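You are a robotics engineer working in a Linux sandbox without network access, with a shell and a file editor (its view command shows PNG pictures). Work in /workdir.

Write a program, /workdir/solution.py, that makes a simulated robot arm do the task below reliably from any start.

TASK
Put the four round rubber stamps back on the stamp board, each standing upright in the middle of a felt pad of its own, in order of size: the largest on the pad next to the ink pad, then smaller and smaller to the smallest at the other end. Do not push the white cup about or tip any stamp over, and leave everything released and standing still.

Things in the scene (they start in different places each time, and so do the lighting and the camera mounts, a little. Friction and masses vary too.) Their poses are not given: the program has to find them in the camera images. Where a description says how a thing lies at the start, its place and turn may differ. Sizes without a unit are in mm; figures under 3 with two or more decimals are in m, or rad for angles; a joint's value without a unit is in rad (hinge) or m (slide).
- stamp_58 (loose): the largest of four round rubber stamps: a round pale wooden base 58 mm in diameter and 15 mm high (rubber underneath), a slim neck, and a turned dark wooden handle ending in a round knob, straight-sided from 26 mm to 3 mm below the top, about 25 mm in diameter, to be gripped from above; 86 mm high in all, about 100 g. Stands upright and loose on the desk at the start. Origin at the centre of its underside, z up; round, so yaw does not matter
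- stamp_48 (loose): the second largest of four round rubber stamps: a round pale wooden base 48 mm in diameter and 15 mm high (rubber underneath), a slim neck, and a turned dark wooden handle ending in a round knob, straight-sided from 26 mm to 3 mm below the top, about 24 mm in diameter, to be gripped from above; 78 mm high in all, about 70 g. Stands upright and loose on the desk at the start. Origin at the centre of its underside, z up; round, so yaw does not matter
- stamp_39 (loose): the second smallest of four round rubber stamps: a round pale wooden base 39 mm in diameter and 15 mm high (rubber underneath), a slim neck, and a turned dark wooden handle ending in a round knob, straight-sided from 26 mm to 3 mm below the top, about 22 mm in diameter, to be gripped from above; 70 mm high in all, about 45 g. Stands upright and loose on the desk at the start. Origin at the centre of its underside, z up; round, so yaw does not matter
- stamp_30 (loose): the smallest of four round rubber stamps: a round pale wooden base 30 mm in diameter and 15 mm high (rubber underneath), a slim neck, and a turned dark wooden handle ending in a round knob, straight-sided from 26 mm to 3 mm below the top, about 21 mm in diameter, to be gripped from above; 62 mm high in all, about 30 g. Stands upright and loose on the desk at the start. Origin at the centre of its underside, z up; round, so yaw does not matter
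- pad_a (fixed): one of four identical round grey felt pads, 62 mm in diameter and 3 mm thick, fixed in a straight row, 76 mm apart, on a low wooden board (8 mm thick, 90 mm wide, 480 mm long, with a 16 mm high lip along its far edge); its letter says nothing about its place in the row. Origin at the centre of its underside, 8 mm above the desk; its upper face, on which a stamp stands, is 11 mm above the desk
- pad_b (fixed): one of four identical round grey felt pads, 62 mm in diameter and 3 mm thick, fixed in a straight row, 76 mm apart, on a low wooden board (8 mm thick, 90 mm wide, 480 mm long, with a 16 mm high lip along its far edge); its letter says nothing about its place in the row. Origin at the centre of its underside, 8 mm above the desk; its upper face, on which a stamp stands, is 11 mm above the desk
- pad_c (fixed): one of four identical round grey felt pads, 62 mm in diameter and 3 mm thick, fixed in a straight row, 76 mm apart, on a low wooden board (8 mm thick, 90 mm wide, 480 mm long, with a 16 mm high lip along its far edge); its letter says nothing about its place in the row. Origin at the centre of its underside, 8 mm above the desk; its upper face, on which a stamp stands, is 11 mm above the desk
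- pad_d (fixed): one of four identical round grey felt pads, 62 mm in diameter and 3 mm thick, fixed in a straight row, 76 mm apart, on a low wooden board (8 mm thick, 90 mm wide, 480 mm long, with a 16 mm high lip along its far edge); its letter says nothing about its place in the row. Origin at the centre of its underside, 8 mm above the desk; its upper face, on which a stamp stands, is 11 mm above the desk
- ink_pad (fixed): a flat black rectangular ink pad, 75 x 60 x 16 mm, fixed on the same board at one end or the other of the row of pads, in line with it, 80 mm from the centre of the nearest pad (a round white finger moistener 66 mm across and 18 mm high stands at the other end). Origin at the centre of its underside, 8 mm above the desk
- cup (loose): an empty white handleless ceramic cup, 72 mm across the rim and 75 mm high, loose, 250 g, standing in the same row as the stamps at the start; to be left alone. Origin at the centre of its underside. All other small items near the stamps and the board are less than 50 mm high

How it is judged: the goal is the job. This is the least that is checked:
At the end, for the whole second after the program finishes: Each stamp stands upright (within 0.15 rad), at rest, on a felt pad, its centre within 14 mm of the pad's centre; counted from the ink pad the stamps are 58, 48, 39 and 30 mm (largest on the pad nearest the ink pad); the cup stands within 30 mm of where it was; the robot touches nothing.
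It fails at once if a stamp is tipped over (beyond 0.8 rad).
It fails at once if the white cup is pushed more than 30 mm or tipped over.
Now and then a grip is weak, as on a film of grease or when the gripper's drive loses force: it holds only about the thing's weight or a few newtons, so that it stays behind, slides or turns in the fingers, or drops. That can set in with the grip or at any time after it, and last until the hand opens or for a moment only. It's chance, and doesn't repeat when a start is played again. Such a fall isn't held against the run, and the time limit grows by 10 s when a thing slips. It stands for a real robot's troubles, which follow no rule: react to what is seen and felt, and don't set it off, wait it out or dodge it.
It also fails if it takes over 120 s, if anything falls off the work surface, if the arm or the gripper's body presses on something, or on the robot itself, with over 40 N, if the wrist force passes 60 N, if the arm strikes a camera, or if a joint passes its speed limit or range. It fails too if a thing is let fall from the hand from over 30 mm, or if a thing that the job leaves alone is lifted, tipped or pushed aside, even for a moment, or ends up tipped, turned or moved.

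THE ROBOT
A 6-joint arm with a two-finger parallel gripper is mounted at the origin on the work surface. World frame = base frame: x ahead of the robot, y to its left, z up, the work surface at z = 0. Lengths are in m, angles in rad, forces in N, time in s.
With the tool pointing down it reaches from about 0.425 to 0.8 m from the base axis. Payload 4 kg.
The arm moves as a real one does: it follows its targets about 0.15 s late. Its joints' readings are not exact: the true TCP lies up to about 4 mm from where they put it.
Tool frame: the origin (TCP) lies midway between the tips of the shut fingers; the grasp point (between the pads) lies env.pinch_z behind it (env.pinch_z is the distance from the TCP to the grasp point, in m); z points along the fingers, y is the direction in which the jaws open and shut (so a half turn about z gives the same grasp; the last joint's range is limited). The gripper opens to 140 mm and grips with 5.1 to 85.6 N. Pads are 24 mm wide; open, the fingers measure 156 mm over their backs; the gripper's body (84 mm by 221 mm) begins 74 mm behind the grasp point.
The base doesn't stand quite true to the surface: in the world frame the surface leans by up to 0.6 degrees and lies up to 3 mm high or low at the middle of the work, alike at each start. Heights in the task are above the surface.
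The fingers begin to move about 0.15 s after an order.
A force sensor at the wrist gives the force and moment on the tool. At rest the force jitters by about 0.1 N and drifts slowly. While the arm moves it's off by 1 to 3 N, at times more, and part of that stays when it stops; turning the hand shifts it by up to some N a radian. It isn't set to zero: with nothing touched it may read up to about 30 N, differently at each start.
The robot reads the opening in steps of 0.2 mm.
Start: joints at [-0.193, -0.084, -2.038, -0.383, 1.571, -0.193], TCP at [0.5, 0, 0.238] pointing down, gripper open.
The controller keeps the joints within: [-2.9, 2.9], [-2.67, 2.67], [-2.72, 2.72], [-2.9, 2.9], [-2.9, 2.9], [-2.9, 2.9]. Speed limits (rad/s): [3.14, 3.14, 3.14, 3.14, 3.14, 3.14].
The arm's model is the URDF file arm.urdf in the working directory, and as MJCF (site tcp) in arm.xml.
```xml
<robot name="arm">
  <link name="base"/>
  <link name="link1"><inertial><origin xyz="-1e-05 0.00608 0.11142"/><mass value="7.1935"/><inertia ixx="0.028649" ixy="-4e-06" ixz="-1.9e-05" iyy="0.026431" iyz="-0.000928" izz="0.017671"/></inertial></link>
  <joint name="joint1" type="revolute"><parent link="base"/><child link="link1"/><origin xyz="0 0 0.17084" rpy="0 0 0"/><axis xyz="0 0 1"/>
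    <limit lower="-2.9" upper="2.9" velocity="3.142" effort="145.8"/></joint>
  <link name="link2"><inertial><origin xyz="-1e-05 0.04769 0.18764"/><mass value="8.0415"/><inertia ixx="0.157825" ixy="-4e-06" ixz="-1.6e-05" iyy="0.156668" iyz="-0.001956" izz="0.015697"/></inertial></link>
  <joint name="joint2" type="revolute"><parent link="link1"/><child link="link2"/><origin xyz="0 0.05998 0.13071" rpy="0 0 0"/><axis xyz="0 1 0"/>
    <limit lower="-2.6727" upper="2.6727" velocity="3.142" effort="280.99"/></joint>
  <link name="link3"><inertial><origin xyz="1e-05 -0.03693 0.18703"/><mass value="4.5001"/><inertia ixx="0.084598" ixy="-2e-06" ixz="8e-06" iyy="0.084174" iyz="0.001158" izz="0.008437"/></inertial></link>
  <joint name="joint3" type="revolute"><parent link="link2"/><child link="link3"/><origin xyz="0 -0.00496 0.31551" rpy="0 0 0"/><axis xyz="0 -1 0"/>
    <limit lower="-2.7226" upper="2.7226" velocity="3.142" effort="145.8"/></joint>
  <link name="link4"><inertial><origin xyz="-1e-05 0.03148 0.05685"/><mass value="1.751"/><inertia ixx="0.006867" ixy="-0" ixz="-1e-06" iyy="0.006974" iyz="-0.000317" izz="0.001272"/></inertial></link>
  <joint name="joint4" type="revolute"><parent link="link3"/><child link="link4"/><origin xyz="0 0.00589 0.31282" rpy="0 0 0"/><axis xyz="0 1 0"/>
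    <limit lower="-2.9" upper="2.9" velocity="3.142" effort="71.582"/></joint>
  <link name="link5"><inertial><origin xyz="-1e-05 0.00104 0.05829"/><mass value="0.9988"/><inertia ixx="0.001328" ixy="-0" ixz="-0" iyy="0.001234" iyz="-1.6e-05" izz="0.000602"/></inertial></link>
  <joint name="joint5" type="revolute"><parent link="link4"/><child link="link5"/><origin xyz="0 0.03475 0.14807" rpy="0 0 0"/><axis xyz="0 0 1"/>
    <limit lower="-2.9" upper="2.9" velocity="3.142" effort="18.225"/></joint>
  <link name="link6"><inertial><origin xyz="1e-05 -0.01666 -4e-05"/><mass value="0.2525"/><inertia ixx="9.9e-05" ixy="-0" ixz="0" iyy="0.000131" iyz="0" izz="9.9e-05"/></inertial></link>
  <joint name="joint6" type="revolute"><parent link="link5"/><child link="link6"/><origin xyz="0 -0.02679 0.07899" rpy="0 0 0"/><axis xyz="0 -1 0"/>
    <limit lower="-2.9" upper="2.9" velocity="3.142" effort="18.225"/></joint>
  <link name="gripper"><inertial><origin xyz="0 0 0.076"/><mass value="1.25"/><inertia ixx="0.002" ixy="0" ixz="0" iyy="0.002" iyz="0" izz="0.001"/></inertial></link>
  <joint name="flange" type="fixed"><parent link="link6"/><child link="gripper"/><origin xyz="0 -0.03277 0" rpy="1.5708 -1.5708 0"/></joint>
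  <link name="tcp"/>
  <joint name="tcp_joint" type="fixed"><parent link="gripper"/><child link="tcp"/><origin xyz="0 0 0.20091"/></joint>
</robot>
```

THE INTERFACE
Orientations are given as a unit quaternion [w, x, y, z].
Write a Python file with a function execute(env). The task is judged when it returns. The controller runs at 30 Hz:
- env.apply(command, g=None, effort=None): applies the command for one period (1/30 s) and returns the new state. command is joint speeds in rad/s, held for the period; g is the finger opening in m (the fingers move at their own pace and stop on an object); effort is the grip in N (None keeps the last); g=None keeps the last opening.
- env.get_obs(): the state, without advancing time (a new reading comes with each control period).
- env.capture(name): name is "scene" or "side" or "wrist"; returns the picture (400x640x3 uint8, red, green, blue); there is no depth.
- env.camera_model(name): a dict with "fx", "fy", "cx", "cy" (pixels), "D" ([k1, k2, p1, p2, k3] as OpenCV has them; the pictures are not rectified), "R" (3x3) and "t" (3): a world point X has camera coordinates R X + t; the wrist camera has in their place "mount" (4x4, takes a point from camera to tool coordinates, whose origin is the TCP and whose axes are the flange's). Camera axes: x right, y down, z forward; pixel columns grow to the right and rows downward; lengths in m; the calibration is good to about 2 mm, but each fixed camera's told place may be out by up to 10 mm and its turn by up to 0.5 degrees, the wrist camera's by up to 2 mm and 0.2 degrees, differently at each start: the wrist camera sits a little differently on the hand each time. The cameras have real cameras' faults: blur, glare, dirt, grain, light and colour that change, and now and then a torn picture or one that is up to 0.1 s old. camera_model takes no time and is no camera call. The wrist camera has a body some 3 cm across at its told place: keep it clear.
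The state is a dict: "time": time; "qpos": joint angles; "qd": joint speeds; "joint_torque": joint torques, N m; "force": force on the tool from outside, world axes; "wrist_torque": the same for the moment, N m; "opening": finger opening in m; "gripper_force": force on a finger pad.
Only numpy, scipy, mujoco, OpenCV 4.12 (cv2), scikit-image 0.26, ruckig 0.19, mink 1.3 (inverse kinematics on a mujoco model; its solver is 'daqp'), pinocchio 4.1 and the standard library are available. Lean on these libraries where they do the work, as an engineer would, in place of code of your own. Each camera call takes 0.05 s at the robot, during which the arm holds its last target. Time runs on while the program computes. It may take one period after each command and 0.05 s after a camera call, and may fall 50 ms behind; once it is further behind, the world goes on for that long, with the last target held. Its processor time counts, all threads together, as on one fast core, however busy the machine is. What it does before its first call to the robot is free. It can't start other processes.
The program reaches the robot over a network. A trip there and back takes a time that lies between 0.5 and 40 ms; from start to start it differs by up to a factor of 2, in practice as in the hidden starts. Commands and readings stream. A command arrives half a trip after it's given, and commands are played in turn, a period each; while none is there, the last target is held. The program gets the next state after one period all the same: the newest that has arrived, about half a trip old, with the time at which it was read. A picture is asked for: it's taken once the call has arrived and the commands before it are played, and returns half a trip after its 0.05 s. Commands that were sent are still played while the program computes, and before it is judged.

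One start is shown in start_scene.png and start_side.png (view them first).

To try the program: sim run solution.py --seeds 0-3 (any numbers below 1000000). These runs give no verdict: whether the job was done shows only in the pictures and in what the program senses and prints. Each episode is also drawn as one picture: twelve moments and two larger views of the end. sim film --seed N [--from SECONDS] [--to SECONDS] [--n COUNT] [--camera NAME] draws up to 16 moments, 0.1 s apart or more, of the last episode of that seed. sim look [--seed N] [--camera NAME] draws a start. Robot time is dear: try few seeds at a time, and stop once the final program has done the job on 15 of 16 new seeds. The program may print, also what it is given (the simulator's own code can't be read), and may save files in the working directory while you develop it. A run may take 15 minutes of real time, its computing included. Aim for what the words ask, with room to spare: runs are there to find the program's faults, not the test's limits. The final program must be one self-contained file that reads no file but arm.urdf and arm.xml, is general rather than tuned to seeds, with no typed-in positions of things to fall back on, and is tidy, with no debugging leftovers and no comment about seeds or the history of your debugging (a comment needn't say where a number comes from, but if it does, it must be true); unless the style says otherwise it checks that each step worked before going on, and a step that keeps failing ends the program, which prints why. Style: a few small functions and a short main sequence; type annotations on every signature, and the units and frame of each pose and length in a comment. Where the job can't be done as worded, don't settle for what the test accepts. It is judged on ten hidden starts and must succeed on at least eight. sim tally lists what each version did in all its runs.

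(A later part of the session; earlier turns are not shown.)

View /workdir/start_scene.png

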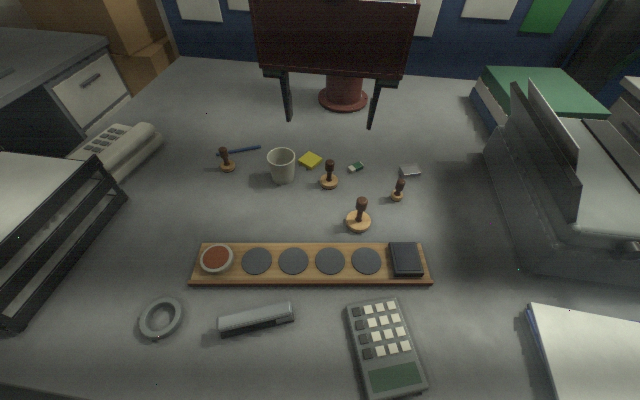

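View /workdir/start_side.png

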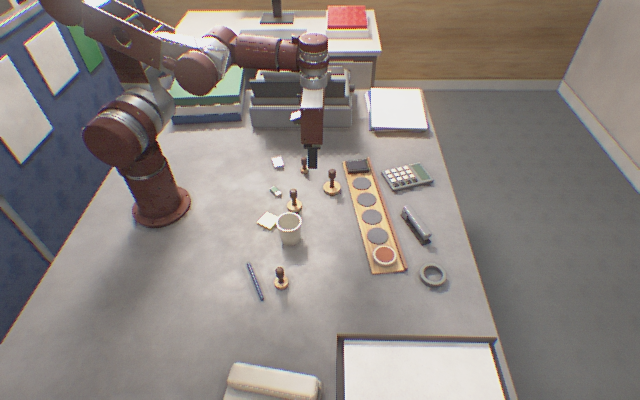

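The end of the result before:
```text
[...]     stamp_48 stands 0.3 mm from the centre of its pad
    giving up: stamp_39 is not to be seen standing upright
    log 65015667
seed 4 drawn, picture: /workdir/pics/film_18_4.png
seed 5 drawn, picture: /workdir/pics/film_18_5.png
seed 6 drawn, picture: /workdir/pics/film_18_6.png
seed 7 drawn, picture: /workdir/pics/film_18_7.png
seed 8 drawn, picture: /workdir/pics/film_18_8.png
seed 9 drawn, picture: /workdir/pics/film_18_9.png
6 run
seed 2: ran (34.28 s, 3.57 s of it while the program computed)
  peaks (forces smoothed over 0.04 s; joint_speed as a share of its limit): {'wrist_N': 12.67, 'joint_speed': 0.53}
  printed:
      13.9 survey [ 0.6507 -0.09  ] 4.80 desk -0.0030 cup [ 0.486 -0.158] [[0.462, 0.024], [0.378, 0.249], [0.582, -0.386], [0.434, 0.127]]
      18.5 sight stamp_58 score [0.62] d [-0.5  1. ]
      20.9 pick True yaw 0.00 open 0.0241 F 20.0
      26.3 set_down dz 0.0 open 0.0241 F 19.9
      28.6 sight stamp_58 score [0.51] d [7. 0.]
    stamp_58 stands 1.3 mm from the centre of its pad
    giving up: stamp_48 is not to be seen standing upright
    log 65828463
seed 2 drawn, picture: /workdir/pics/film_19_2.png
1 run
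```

```bash
cd /workdir; ls -t data | head -3; python - <<'E'
import pickle,cv2,numpy as np
o=[]
for f in ('65015667','65828463'):
    L=pickle.load(open(f'data/r{f}.pkl','rb')); o.append(np.hstack([v[0] for v in L['views'][-3:-1]]+[L['last'][0]]))
cv2.imwrite('m.png',np.vstack(o)[...,::-1])
E
```

View /workdir/m.png

View /workdir/pics/film_18_8.png

```text
r65828463.pkl
r65015667.pkl
r63838418.pkl
```

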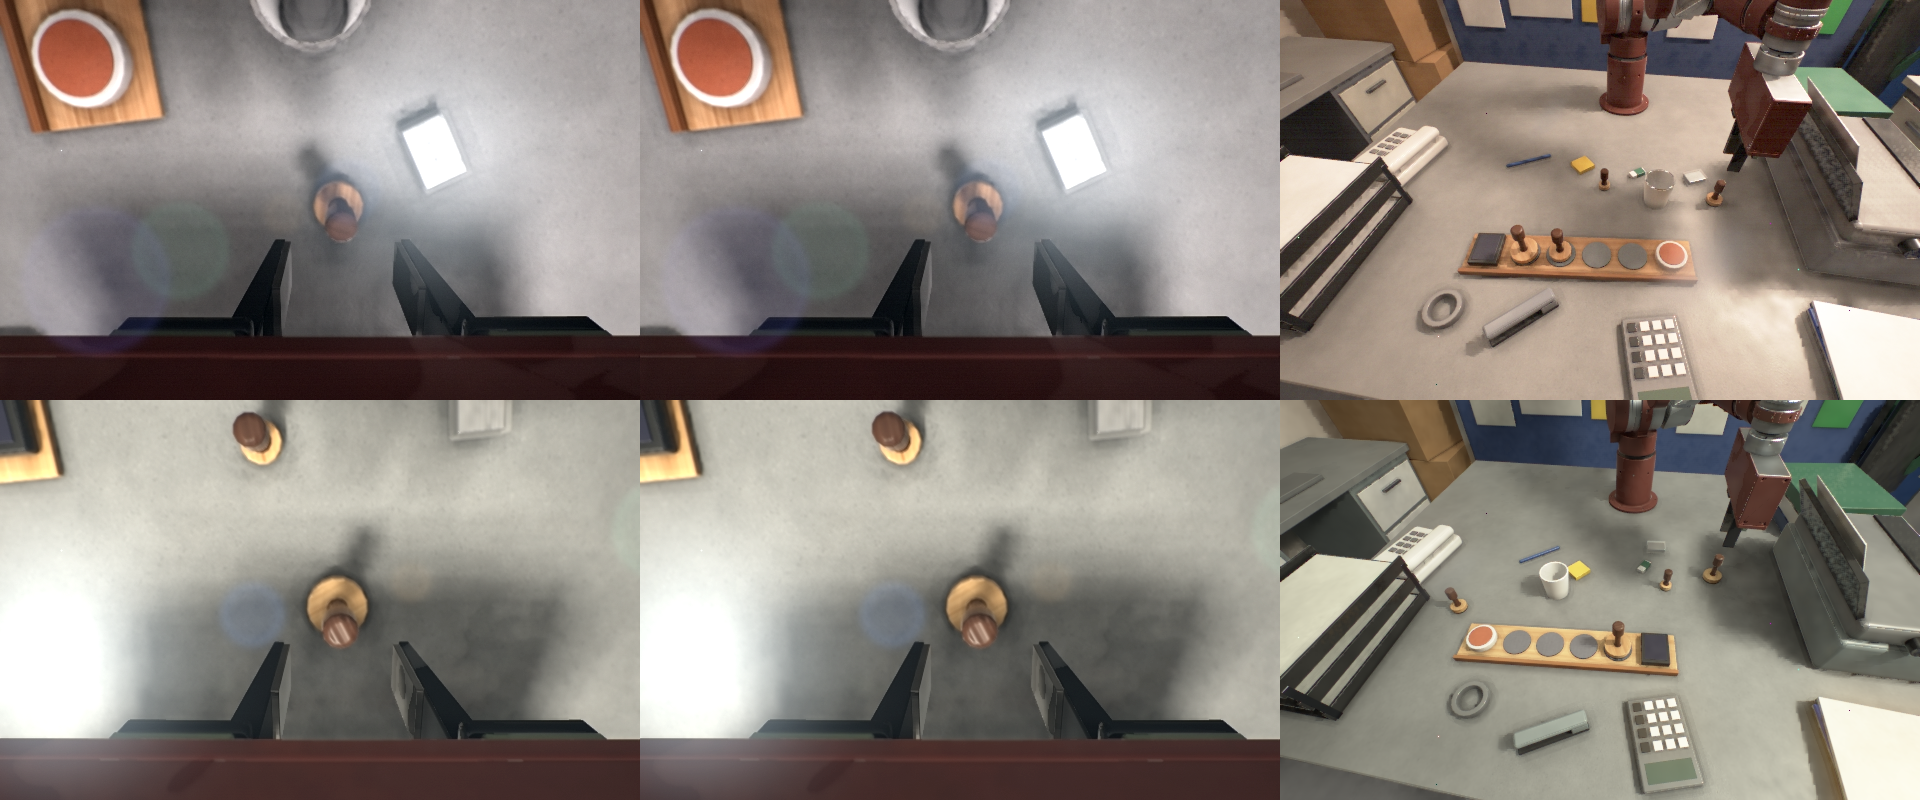

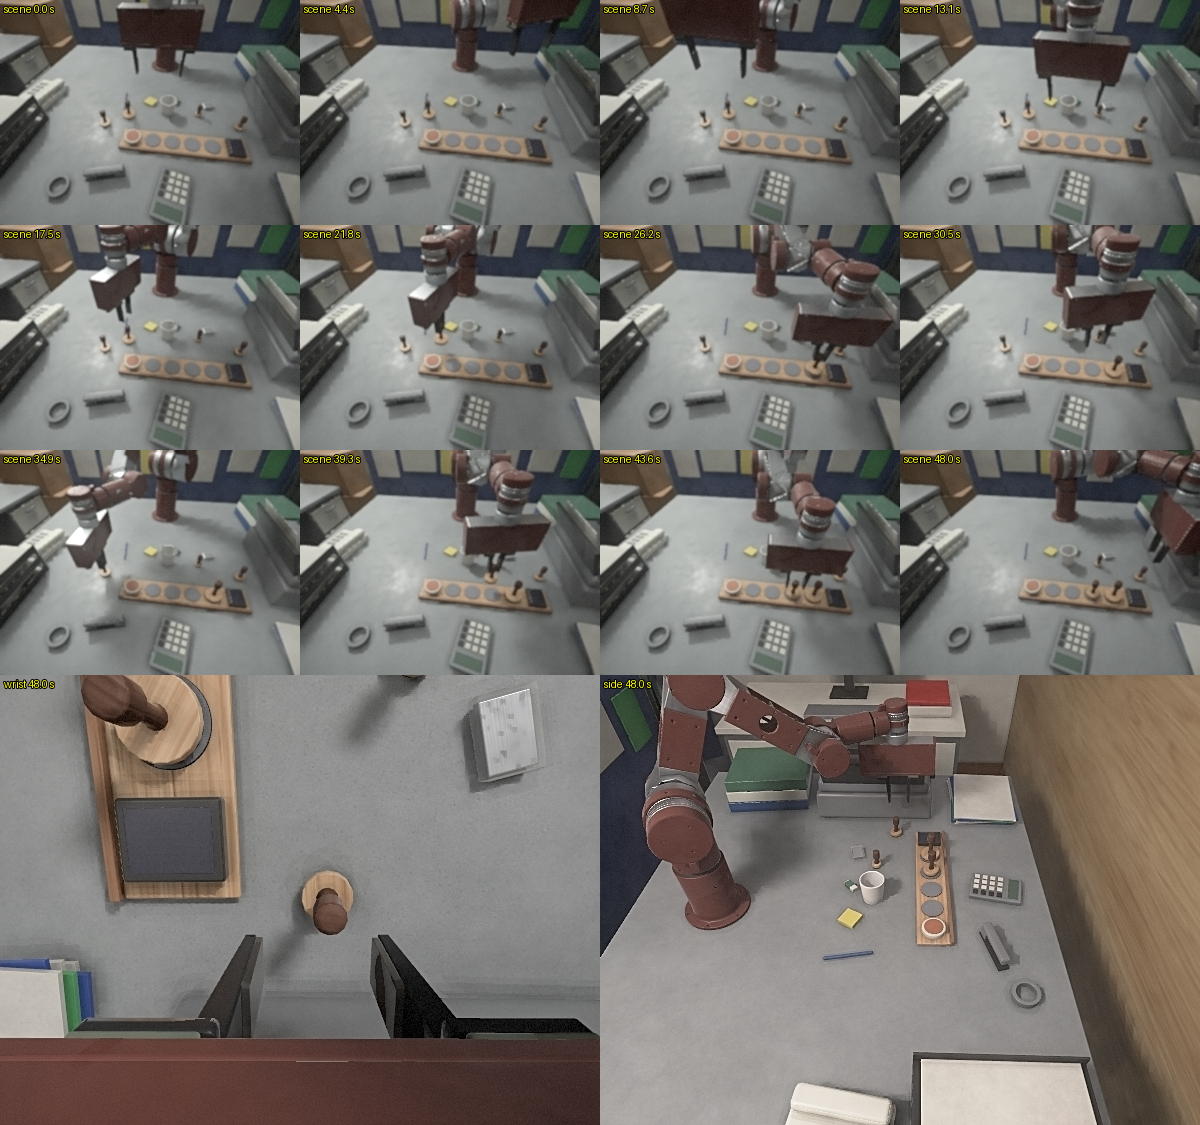

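```bash
cd /workdir; sim film --seed 8 --from 46.6 --to 47.95 --n 4 --camera scene; sim look --seed 8 --camera side; python - <<'E'
import pickle,cv2,numpy as np
o=[]
for f in ('65015667','65828463'):
    L=pickle.load(open(f'data/r{f}.pkl','rb')); o.append(np.hstack([cv2.resize(L['last'][0][:300,380:],None,fx=3,fy=3,interpolation=2),cv2.resize(L['last'][1][:300,180:480],None,fx=3,fy=3,interpolation=2)]))
cv2.imwrite('m.png',np.vstack(o)[...,::-1])
a=cv2.imread('start_side.png'); cv2.imwrite('m2.png',cv2.resize(a[:200,200:420],None,fx=5,fy=5,interpolation=2))
E
ls -t pics | head -3
```

View /workdir/m.png

View /workdir/m2.png

```text
picture: /workdir/pics/part_1_8.png
picture: /workdir/pics/look_7.png
look_7.png
part_1_8.png
film_19_2.png
```

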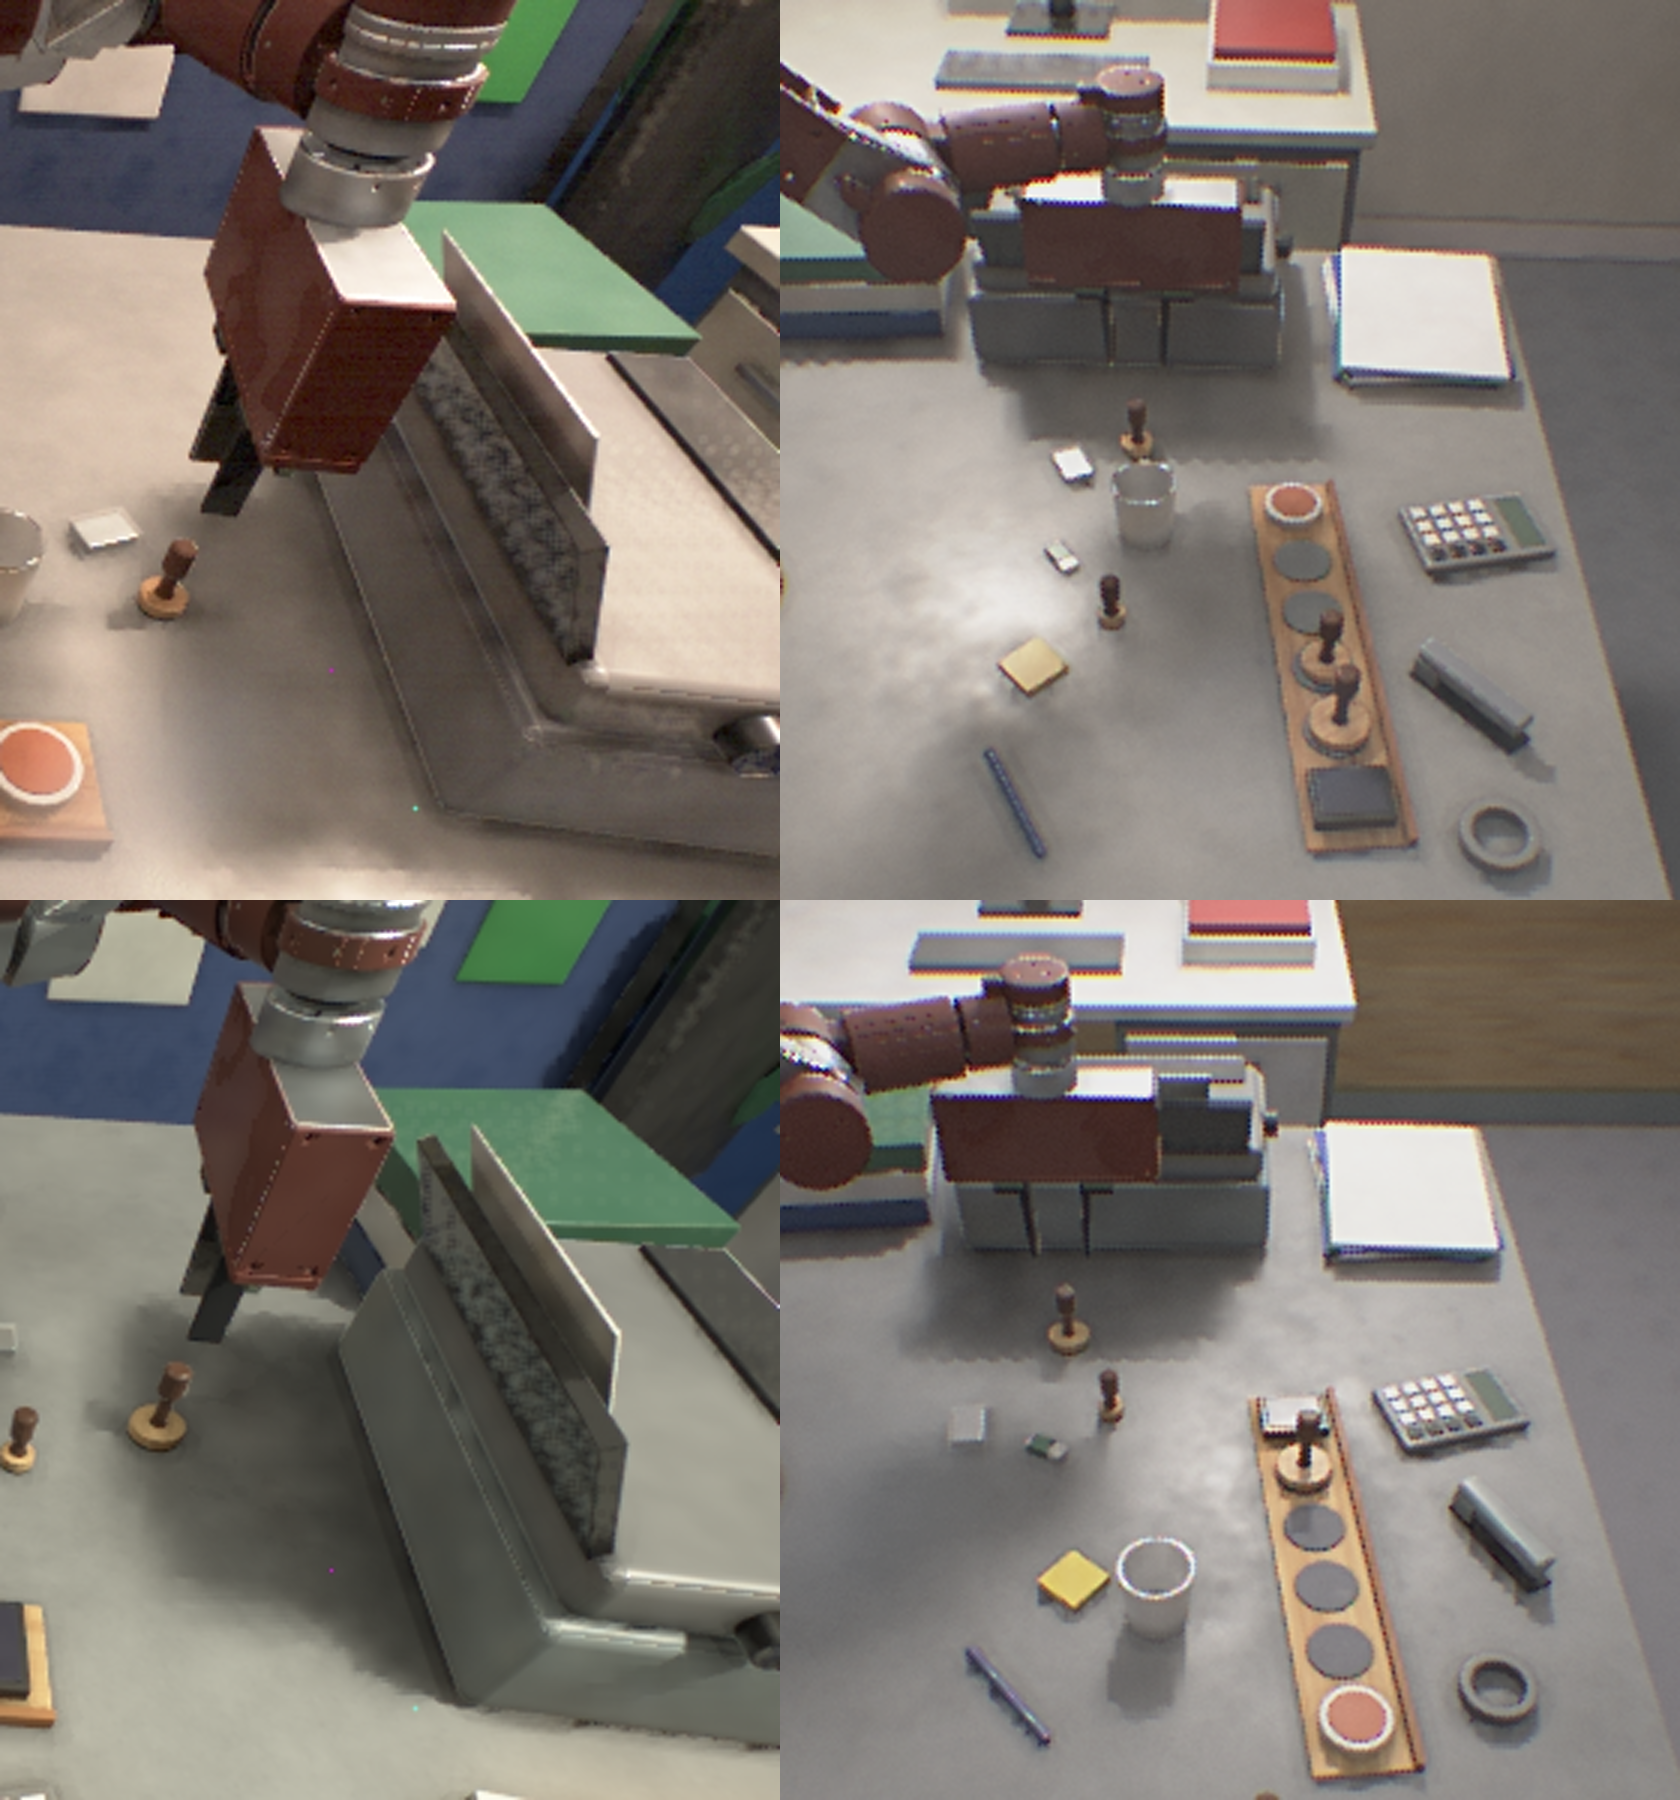

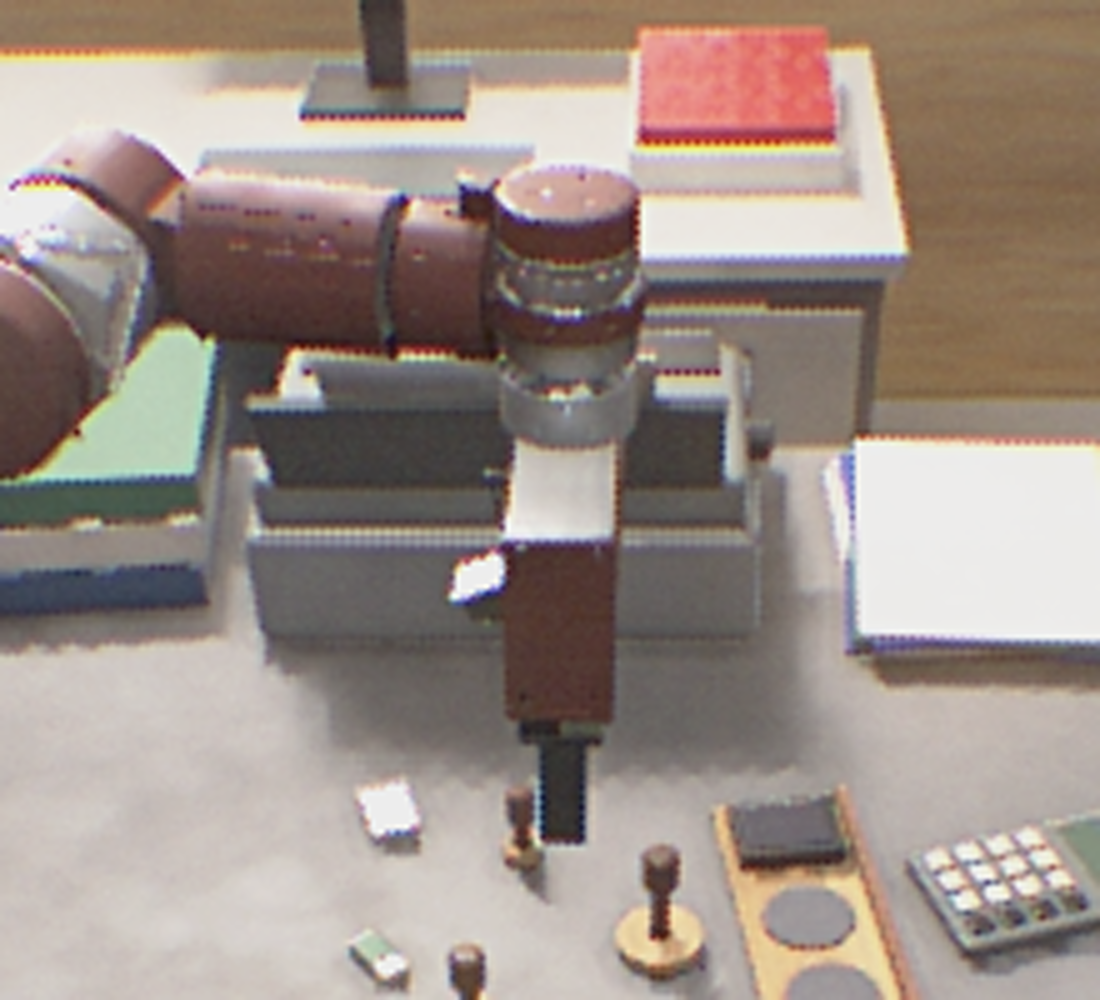

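```bash
cd /workdir; cat > tri.py <<'E'
import pickle,glob,cv2,numpy as np
fs=sorted(glob.glob('data/s*.pkl')); R=[pickle.load(open(f,'rb')) for f in fs]
def P(m): return np.array([[m['fx'],0,m['cx']],[0,m['fy'],m['cy']],[0,0,1]])@np.c_[m['R'],m['t']]
def tri(r,a,b):
    X=cv2.triangulatePoints(P(r[0][2]),P(r[1][2]),np.float64(a),np.float64(b)); return (X[:3]/X[3]).ravel().round(3)
print(tri(R[0],(588.3,180),(335,59.3)))
o=[np.hstack([cv2.resize(r[0][1][40:290,440:640],None,fx=3,fy=3,interpolation=2),cv2.resize(r[1][1][0:188,200:400],(800,750),interpolation=2)]) for r in R[:2]]
cv2.imwrite('m.png',np.vstack(o)[...,::-1])
E
python tri.py
```

View /workdir/m.png

View /workdir/pics/part_1_8.png

```text
[0.591 0.405 0.248]
```

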